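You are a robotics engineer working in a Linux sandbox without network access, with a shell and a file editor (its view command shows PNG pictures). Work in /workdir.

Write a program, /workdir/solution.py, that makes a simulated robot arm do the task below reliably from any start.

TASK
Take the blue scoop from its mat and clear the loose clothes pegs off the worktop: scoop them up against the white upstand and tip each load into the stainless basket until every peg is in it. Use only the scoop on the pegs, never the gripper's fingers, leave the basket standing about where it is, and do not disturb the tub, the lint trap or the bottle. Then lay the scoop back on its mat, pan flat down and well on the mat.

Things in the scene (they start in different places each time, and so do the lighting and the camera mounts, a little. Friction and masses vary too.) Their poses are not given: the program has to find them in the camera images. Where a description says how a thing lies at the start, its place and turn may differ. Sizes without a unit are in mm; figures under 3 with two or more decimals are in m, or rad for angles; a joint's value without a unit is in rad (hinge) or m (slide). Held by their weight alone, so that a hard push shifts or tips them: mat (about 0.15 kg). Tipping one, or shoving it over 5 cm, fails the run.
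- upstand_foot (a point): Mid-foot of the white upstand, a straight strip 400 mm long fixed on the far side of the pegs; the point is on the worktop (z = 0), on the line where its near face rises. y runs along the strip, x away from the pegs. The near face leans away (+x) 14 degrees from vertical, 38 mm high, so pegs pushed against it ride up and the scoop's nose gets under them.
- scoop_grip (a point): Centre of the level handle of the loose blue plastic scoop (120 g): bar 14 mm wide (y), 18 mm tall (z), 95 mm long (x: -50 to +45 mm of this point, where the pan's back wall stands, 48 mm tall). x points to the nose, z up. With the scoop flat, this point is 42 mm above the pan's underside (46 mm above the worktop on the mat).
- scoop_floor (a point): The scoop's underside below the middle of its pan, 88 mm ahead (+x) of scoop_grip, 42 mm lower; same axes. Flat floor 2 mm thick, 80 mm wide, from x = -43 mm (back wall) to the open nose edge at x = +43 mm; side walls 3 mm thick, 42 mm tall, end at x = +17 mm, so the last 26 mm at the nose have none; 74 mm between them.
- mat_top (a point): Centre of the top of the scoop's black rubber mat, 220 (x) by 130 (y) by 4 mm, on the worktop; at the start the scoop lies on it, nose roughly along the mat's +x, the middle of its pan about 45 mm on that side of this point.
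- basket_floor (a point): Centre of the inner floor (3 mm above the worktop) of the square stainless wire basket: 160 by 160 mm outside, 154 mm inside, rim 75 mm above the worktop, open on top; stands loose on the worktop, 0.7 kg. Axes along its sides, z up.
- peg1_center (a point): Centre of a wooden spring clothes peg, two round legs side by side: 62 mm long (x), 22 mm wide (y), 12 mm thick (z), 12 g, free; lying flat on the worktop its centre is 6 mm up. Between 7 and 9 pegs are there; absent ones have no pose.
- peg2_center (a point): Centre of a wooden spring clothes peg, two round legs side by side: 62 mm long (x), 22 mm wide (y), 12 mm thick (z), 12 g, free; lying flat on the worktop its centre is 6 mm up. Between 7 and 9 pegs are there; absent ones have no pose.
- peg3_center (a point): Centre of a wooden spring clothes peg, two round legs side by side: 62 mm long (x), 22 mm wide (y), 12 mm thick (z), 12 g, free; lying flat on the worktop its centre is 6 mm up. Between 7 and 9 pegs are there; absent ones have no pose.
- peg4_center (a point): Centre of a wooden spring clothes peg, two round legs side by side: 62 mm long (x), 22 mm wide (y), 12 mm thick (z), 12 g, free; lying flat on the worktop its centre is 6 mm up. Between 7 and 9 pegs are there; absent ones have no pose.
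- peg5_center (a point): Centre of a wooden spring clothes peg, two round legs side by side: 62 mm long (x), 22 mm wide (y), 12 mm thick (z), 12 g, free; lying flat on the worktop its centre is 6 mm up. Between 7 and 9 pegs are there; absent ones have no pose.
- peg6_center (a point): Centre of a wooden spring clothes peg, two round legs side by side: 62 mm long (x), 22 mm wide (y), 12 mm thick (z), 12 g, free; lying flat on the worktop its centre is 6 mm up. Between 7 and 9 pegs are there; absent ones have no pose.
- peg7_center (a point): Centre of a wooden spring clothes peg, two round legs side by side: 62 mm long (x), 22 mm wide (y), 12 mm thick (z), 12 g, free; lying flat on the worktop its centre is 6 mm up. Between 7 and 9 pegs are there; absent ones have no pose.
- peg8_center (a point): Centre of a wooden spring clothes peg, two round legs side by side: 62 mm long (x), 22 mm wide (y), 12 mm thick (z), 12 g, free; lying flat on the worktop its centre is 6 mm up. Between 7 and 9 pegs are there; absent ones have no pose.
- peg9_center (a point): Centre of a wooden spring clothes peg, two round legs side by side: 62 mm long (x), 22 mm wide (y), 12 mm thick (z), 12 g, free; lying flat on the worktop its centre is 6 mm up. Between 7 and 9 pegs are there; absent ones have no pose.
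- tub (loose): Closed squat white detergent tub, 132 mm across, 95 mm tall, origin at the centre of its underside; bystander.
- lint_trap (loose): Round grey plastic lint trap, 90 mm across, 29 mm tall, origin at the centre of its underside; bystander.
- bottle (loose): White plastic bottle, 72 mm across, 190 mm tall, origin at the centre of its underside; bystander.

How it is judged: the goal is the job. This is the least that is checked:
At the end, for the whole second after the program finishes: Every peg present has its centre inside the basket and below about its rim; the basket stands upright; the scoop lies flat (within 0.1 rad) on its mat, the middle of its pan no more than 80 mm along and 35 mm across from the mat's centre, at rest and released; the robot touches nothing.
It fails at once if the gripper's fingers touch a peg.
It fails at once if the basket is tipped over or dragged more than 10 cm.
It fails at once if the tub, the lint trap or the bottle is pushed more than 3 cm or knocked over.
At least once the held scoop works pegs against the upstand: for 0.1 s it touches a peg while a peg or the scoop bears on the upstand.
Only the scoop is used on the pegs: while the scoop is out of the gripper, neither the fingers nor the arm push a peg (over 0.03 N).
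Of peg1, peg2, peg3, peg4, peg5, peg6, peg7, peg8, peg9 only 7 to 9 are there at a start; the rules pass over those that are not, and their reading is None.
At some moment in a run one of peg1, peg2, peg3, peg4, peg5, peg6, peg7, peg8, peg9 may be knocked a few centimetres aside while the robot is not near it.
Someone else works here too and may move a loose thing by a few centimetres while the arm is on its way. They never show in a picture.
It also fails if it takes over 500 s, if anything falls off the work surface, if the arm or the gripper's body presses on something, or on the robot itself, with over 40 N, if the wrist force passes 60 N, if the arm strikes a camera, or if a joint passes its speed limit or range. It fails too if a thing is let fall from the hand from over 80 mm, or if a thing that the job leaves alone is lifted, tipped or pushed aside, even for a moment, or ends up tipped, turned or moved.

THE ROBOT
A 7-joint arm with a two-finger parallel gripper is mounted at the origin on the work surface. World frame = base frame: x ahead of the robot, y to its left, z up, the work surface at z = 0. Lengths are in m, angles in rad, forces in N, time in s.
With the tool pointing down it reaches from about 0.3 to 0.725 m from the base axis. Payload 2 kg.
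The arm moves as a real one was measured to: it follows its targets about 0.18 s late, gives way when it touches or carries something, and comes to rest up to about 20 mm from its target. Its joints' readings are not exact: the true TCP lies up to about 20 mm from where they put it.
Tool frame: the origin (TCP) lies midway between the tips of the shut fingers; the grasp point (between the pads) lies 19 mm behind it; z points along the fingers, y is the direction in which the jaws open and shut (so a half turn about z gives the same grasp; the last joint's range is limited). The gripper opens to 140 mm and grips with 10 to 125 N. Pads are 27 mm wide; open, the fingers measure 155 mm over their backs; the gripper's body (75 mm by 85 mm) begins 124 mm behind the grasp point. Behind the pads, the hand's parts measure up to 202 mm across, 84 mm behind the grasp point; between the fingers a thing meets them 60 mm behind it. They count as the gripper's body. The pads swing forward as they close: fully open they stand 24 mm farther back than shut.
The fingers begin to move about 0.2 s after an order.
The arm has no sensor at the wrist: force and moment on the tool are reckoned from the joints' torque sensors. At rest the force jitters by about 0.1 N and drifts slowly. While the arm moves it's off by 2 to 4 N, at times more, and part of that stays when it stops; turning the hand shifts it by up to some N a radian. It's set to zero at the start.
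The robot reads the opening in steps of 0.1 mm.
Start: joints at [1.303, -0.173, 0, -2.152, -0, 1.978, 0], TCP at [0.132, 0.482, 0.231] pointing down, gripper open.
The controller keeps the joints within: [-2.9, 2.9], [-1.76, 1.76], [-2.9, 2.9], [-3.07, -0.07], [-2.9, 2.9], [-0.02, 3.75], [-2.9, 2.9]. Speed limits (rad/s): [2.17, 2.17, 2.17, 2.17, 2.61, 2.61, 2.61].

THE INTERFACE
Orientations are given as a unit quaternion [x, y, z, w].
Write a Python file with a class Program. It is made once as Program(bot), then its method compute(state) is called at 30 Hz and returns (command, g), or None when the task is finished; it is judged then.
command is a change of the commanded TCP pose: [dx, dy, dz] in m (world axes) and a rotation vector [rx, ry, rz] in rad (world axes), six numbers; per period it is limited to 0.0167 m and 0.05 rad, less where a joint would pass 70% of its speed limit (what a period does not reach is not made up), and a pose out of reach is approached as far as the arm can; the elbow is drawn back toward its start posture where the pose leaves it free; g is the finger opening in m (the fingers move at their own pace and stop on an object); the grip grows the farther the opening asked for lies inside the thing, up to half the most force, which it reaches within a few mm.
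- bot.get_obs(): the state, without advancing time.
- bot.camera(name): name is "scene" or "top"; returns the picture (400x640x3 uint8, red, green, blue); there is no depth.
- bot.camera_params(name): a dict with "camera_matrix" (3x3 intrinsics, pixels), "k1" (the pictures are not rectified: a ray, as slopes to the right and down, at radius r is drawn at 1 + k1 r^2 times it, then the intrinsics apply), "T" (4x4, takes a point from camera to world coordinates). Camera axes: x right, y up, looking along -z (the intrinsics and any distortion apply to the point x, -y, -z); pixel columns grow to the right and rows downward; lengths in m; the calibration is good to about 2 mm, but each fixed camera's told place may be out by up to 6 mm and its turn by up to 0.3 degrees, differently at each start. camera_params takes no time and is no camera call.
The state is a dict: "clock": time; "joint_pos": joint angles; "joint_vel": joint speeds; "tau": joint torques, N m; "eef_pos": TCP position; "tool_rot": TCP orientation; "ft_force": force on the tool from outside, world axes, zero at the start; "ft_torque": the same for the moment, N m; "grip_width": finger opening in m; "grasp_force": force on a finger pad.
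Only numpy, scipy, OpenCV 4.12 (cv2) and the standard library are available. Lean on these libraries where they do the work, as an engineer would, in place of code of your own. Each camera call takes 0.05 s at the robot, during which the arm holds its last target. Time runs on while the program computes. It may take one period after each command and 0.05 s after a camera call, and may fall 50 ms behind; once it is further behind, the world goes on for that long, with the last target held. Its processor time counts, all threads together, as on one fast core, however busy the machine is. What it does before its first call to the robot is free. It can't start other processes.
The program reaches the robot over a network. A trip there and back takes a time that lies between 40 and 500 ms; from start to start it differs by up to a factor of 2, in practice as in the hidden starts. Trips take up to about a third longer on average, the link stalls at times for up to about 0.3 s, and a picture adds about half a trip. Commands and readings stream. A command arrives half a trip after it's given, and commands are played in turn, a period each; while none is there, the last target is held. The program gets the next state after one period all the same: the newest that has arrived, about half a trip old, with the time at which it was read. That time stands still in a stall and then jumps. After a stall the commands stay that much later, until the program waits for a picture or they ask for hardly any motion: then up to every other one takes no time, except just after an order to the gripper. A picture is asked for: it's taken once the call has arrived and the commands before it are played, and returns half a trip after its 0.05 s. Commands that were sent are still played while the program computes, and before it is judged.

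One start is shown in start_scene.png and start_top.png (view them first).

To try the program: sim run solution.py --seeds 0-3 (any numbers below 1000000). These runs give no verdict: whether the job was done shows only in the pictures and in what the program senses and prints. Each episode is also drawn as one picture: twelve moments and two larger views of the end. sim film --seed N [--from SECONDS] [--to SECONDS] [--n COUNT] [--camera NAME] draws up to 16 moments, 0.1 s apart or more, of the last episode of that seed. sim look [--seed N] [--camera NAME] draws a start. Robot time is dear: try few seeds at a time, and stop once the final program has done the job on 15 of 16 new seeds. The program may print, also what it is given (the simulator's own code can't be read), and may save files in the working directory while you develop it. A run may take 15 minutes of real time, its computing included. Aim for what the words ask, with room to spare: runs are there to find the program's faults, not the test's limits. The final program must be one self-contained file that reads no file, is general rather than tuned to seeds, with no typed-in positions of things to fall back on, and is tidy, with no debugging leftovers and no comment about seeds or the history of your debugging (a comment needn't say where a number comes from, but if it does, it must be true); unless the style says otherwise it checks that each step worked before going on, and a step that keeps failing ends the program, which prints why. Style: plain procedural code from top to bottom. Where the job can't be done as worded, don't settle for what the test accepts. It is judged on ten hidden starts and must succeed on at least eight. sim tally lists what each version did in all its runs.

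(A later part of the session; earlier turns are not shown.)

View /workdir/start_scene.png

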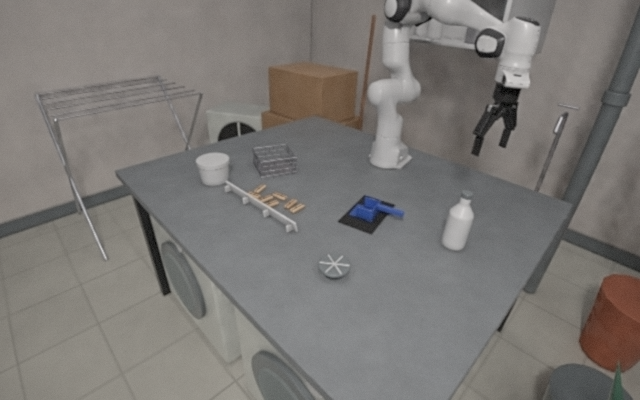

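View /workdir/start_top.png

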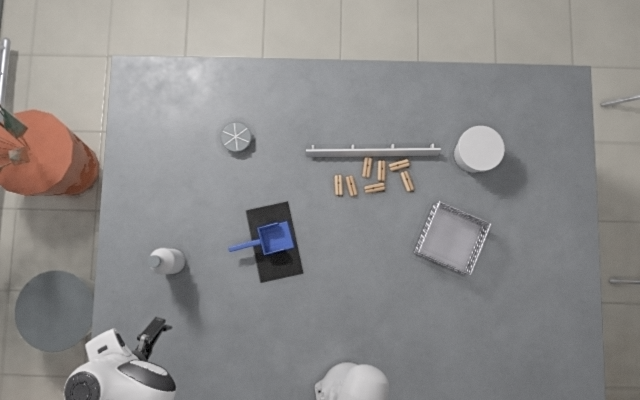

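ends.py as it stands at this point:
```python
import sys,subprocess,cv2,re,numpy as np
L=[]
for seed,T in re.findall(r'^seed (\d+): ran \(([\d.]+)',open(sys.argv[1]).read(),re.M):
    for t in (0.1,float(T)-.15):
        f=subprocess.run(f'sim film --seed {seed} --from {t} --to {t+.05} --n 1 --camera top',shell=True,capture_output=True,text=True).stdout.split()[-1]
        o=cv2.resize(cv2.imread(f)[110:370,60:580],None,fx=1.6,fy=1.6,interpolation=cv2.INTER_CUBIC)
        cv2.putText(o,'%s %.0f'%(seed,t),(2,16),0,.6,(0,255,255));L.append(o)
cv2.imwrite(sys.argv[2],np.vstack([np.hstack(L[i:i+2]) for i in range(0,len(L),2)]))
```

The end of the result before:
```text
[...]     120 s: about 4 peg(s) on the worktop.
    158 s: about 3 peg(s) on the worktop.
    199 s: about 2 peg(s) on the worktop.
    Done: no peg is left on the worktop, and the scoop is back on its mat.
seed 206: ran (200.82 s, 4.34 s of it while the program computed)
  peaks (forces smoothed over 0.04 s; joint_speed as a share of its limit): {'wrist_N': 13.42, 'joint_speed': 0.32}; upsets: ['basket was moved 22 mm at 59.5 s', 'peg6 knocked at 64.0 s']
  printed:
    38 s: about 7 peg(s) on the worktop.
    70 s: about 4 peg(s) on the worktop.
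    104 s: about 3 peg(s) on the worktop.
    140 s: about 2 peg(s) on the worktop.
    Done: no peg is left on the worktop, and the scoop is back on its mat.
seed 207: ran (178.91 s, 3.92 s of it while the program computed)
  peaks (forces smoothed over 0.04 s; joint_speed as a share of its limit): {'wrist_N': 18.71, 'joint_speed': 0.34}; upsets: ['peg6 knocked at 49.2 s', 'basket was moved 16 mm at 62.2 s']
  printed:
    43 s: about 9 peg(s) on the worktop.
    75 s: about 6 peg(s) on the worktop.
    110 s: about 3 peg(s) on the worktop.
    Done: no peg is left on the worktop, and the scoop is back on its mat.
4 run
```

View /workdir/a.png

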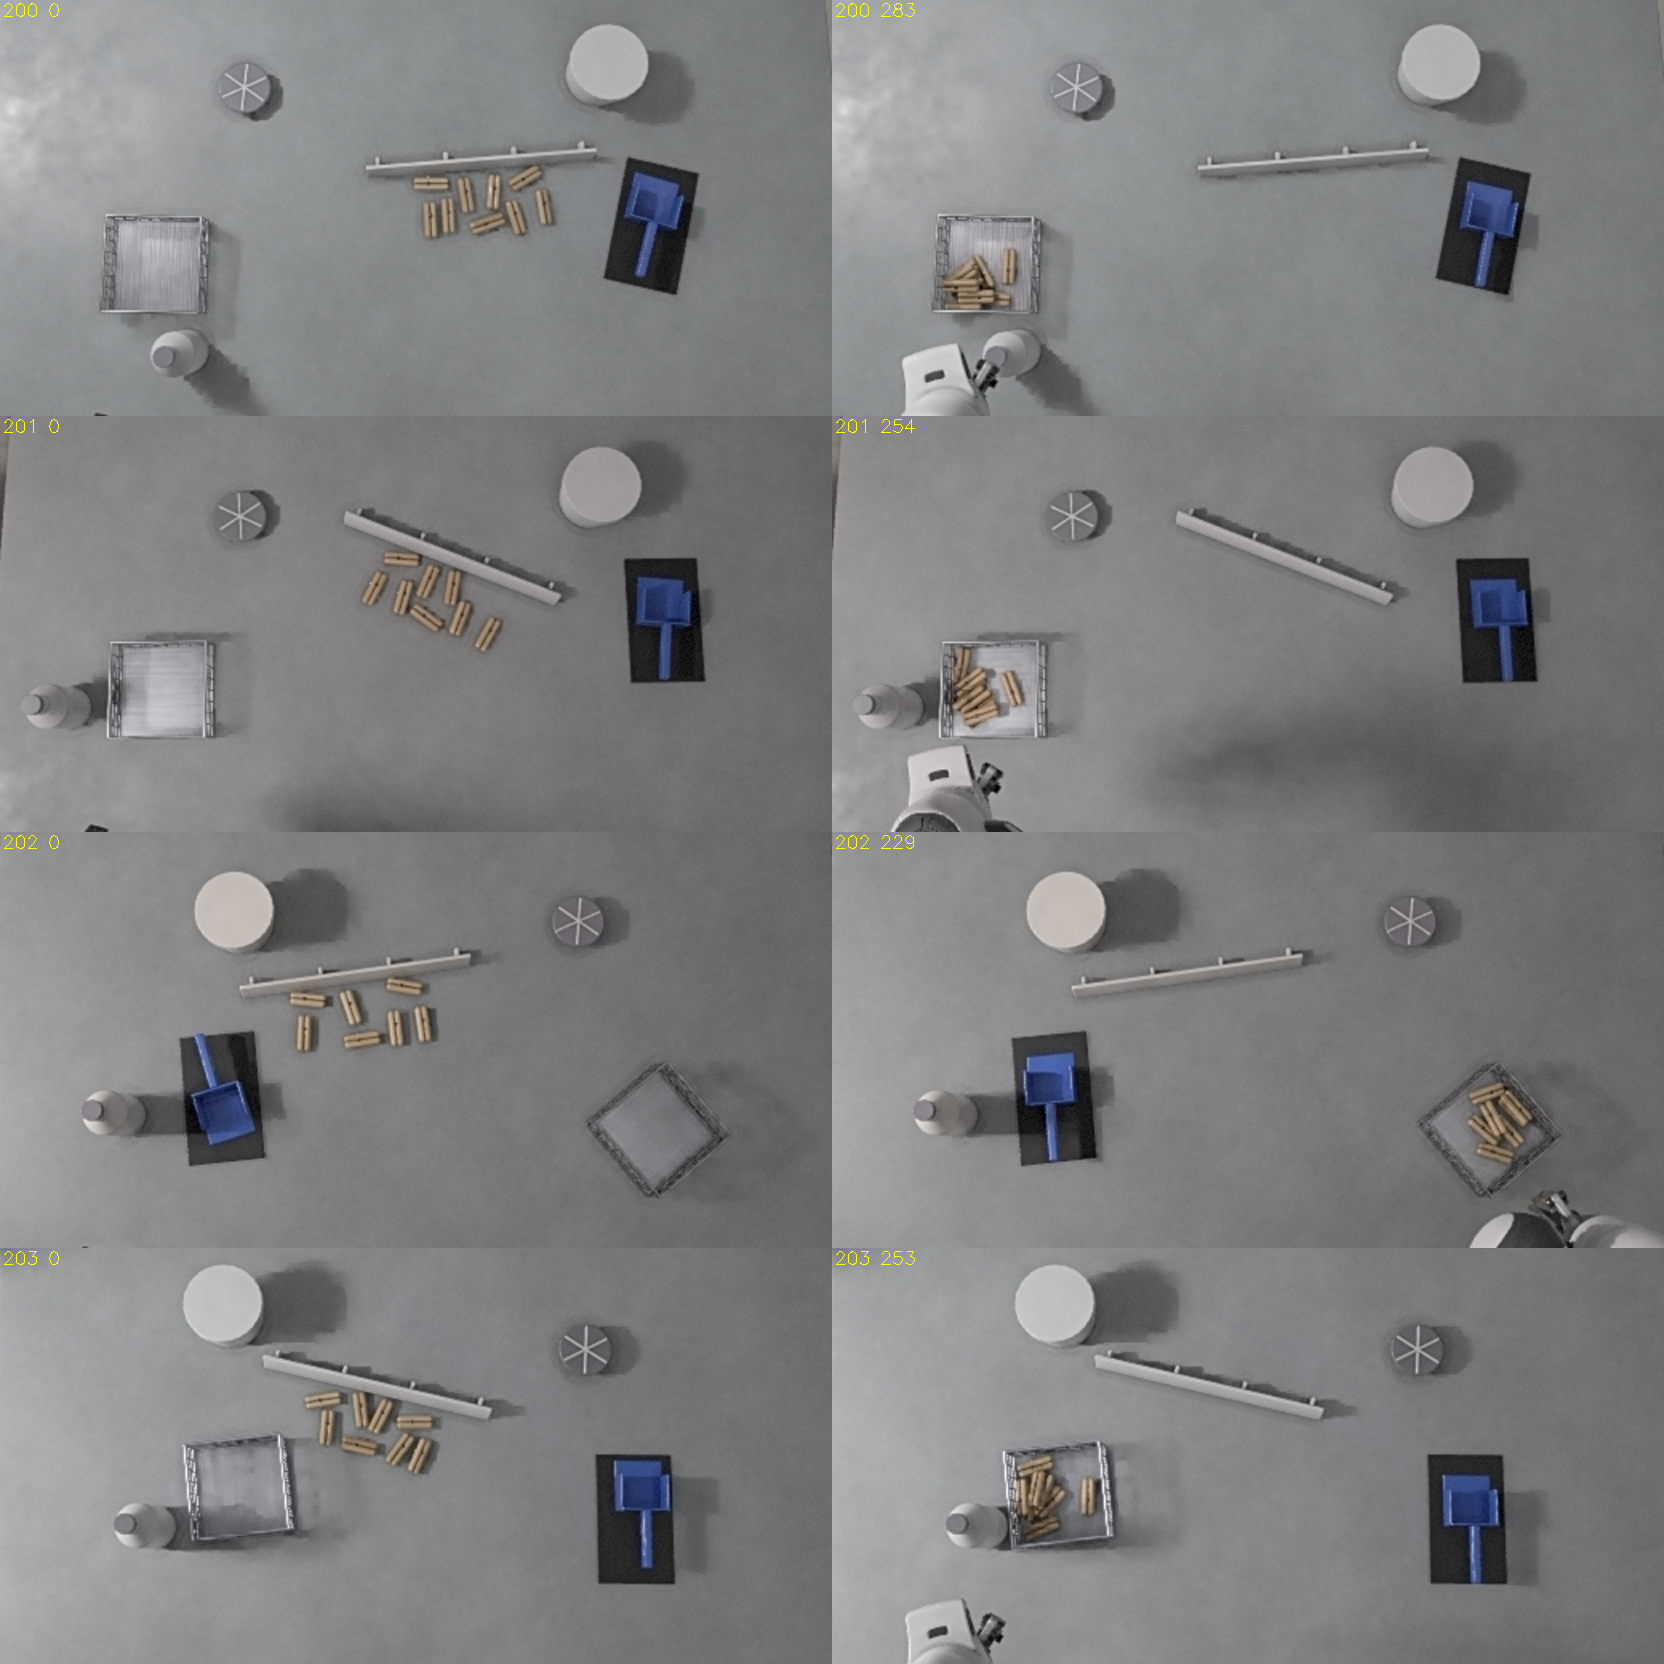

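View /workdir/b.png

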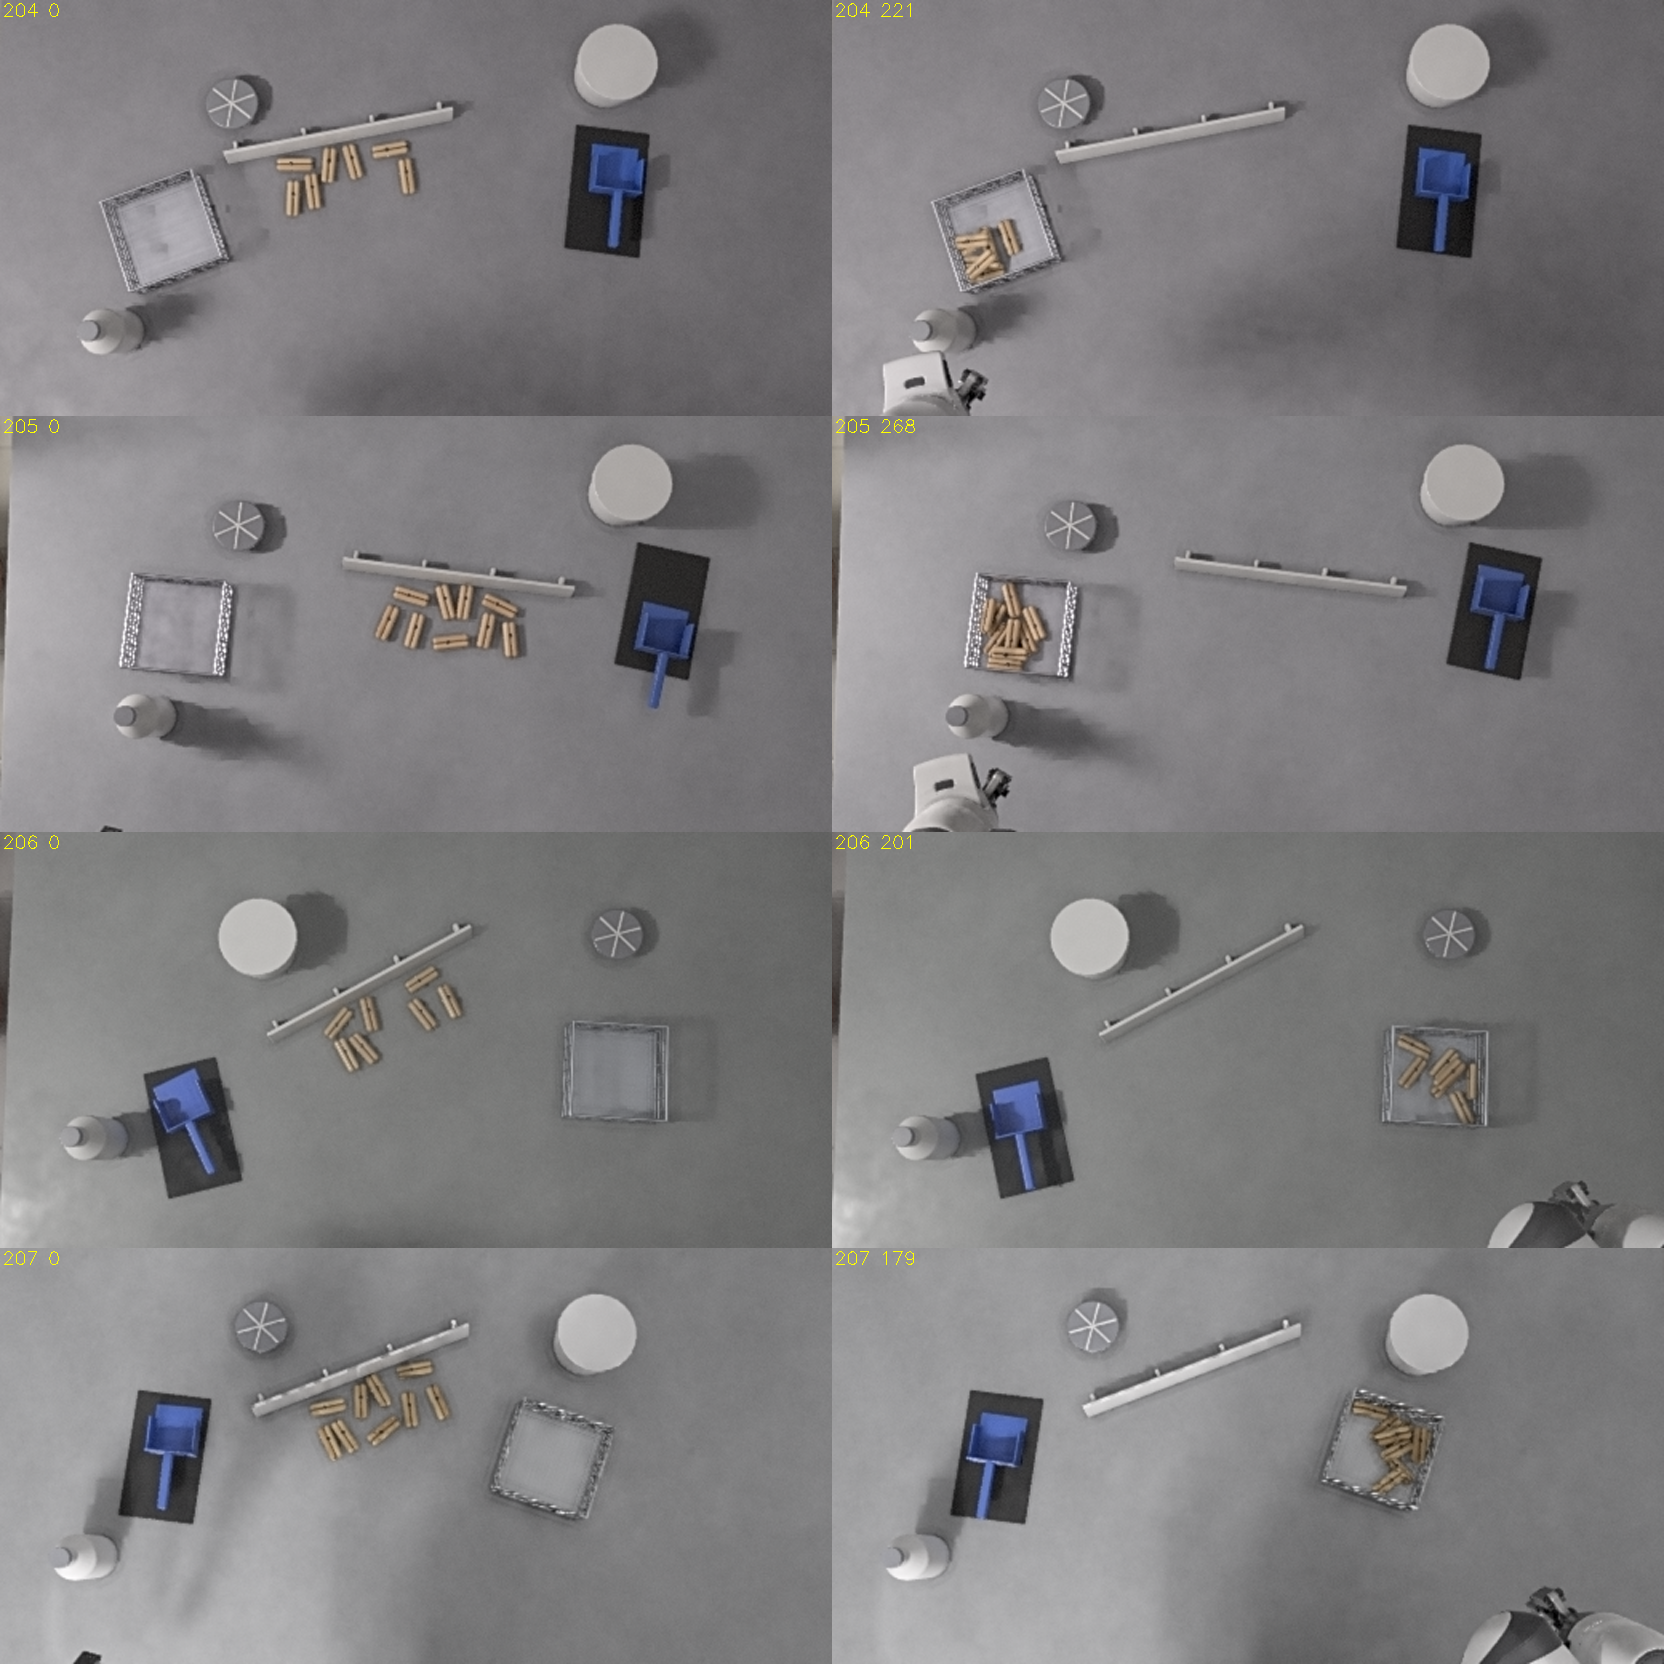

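```bash
cd /workdir; sim run solution.py --seeds 208-211 > f3.txt; sim tally | tail -1; sim run solution.py --seeds 212-215 > f4.txt; sim tally | tail -1; cat f3.txt f4.txt | grep -v drawn; python3 ends.py f3.txt a.png; python3 ends.py f4.txt b.png; grep -cE 'note\(|seed|pickle|open\(' solution.py
```

View /workdir/a.png

View /workdir/b.png

```text
version 16, solution.py as it stands: 12 runs, on seeds 200-211; peak wrist force 22 N, highest fall 40 mm, largest shift of a thing to be left alone 0 mm
version 16, solution.py as it stands: 16 runs, on seeds 200-215; peak wrist force 22 N, highest fall 46 mm, largest shift of a thing to be left alone 0 mm
seed 208: ran (196.28 s, 4.16 s of it while the program computed)
  peaks (forces smoothed over 0.04 s; joint_speed as a share of its limit): {'wrist_N': 13.58, 'joint_speed': 0.38}; upsets: ['peg1 knocked at 33.5 s']
  printed:
    38 s: about 8 peg(s) on the worktop.
    71 s: about 5 peg(s) on the worktop.
    104 s: about 4 peg(s) on the worktop.
    139 s: about 1 peg(s) on the worktop.
    Done: no peg is left on the worktop, and the scoop is back on its mat.
seed 209: ran (182.18 s, 4.53 s of it while the program computed)
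  peaks (forces smoothed over 0.04 s; joint_speed as a share of its limit): {'wrist_N': 15.27, 'joint_speed': 0.41}
  printed:
    48 s: about 9 peg(s) on the worktop.
    81 s: about 6 peg(s) on the worktop.
    116 s: about 3 peg(s) on the worktop.
    Done: no peg is left on the worktop, and the scoop is back on its mat.
seed 210: ran (225.32 s, 4.0 s of it while the program computed)
  peaks (forces smoothed over 0.04 s; joint_speed as a share of its limit): {'wrist_N': 13.78, 'joint_speed': 0.41}; upsets: ['peg5 knocked at 45.2 s', 'basket was moved 23 mm at 67.7 s']
  printed:
    46 s: about 7 peg(s) on the worktop.
    79 s: about 7 peg(s) on the worktop.
    113 s: about 3 peg(s) on the worktop.
    153 s: about 1 peg(s) on the worktop.
    Done: no peg is left on the worktop, and the scoop is back on its mat.
seed 211: ran (246.72 s, 4.94 s of it while the program computed)
  peaks (forces smoothed over 0.04 s; joint_speed as a share of its limit): {'wrist_N': 12.17, 'joint_speed': 0.37}; upsets: ['peg7 knocked at 30.0 s', 'basket was moved 22 mm at 65.4 s']
  printed:
    42 s: about 8 peg(s) on the worktop.
    77 s: about 6 peg(s) on the worktop.
    113 s: about 6 peg(s) on the worktop.
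    149 s: about 3 peg(s) on the worktop.
    184 s: about 1 peg(s) on the worktop.
    Done: no peg is left on the worktop, and the scoop is back on its mat.
4 run
seed 212: ran (257.18 s, 4.69 s of it while the program computed)
  peaks (forces smoothed over 0.04 s; joint_speed as a share of its limit): {'wrist_N': 21.0, 'joint_speed': 0.36}
  printed:
    40 s: about 7 peg(s) on the worktop.
    75 s: about 6 peg(s) on the worktop.
    111 s: about 5 peg(s) on the worktop.
    150 s: about 4 peg(s) on the worktop.
    189 s: about 2 peg(s) on the worktop.
    Done: no peg is left on the worktop, and the scoop is back on its mat.
seed 213: ran (258.41 s, 5.0 s of it while the program computed)
  peaks (forces smoothed over 0.04 s; joint_speed as a share of its limit): {'wrist_N': 12.62, 'joint_speed': 0.41}
  printed:
    48 s: about 9 peg(s) on the worktop.
    83 s: about 8 peg(s) on the worktop.
    120 s: about 4 peg(s) on the worktop.
    155 s: about 3 peg(s) on the worktop.
    194 s: about 1 peg(s) on the worktop.
    Done: no peg is left on the worktop, and the scoop is back on its mat.
seed 214: ran (236.28 s, 4.92 s of it while the program computed)
  peaks (forces smoothed over 0.04 s; joint_speed as a share of its limit): {'wrist_N': 13.96, 'joint_speed': 0.32}; upsets: ['peg9 knocked at 23.4 s', 'basket was moved 24 mm at 64.8 s']
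  printed:
    41 s: about 9 peg(s) on the worktop.
    75 s: about 6 peg(s) on the worktop.
    108 s: about 4 peg(s) on the worktop.
    139 s: about 3 peg(s) on the worktop.
    173 s: about 2 peg(s) on the worktop.
    Done: no peg is left on the worktop, and the scoop is back on its mat.
seed 215: ran (220.61 s, 6.0 s of it while the program computed)
  peaks (forces smoothed over 0.04 s; joint_speed as a share of its limit): {'wrist_N': 16.37, 'joint_speed': 0.34}; upsets: ['peg2 knocked at 59.2 s', 'basket was moved 25 mm at 63.1 s']
  printed:
    40 s: about 7 peg(s) on the worktop.
    75 s: about 5 peg(s) on the worktop.
    110 s: about 4 peg(s) on the worktop.
    150 s: about 2 peg(s) on the worktop.
    197 s: about 1 peg(s) on the worktop.
    Stopped: 1 peg(s) lie where the scoop cannot get at them.
4 run
0
```

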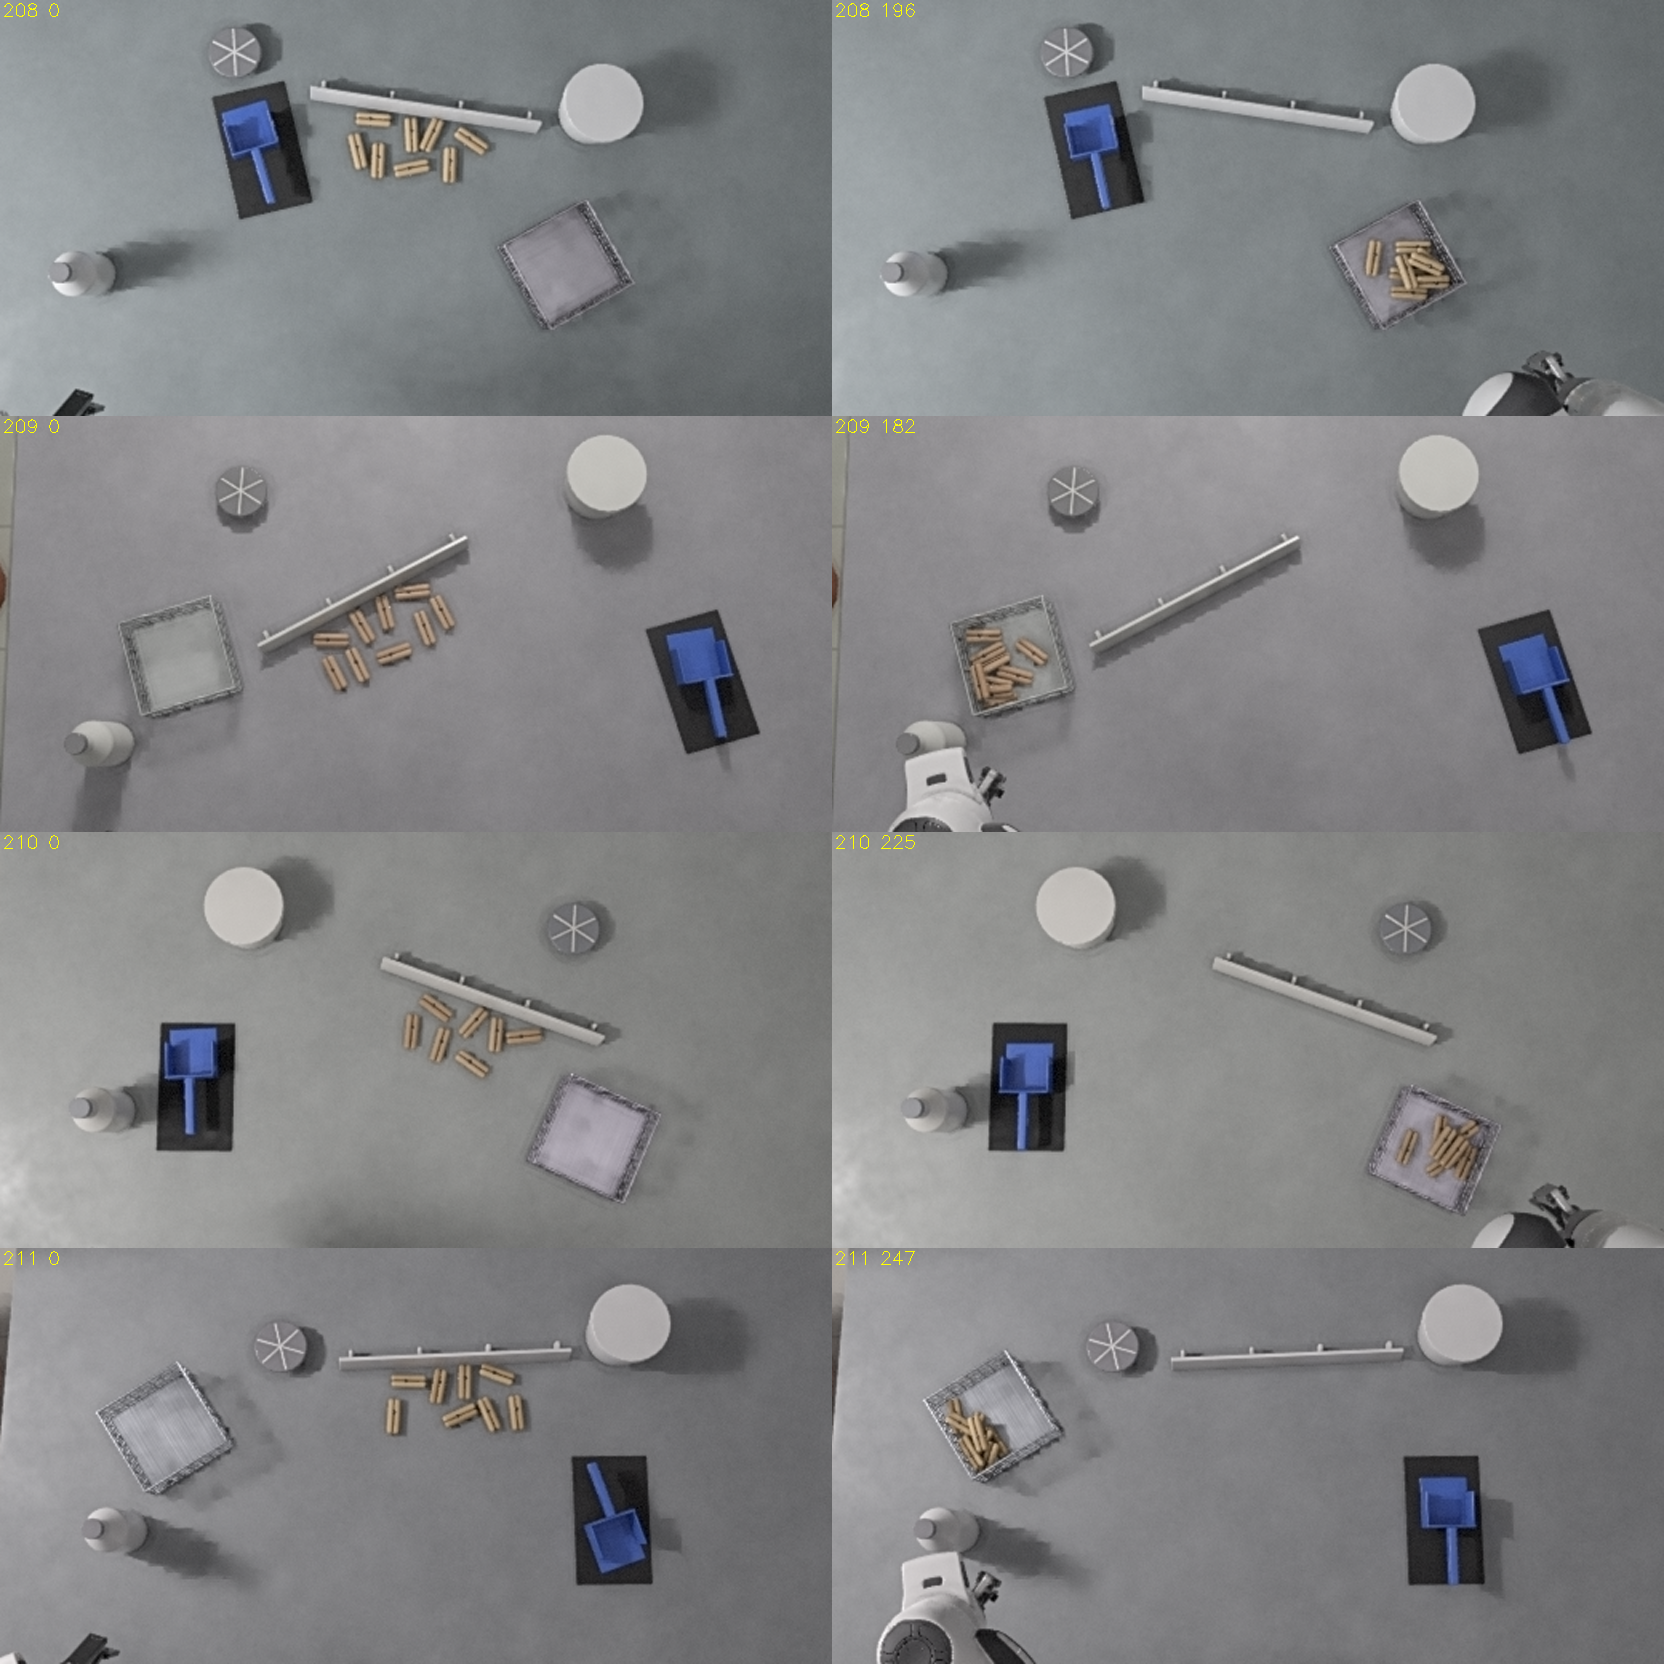

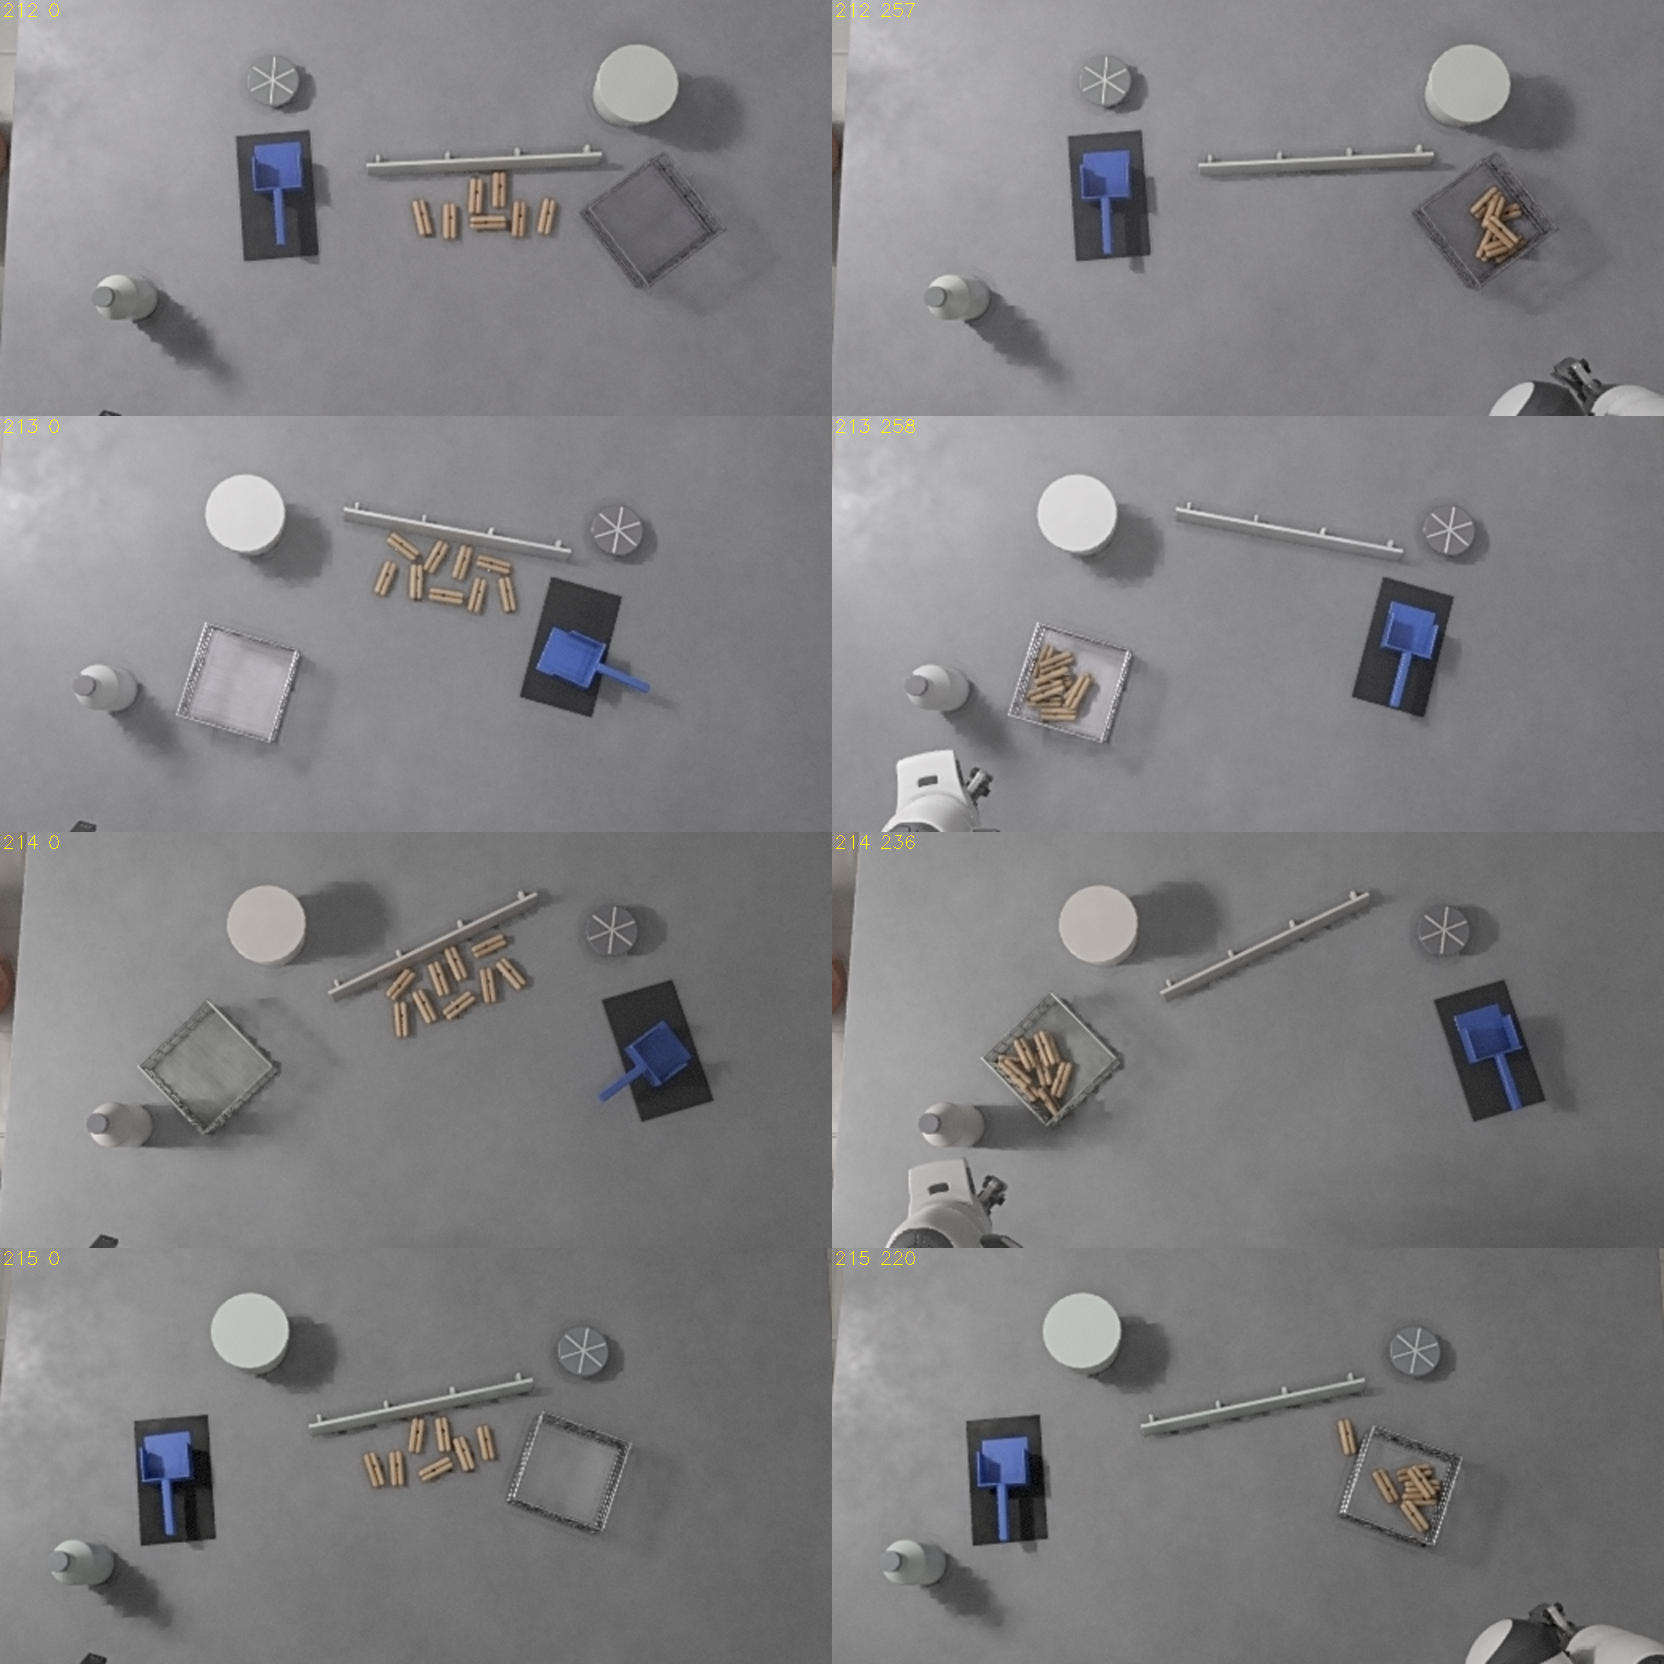

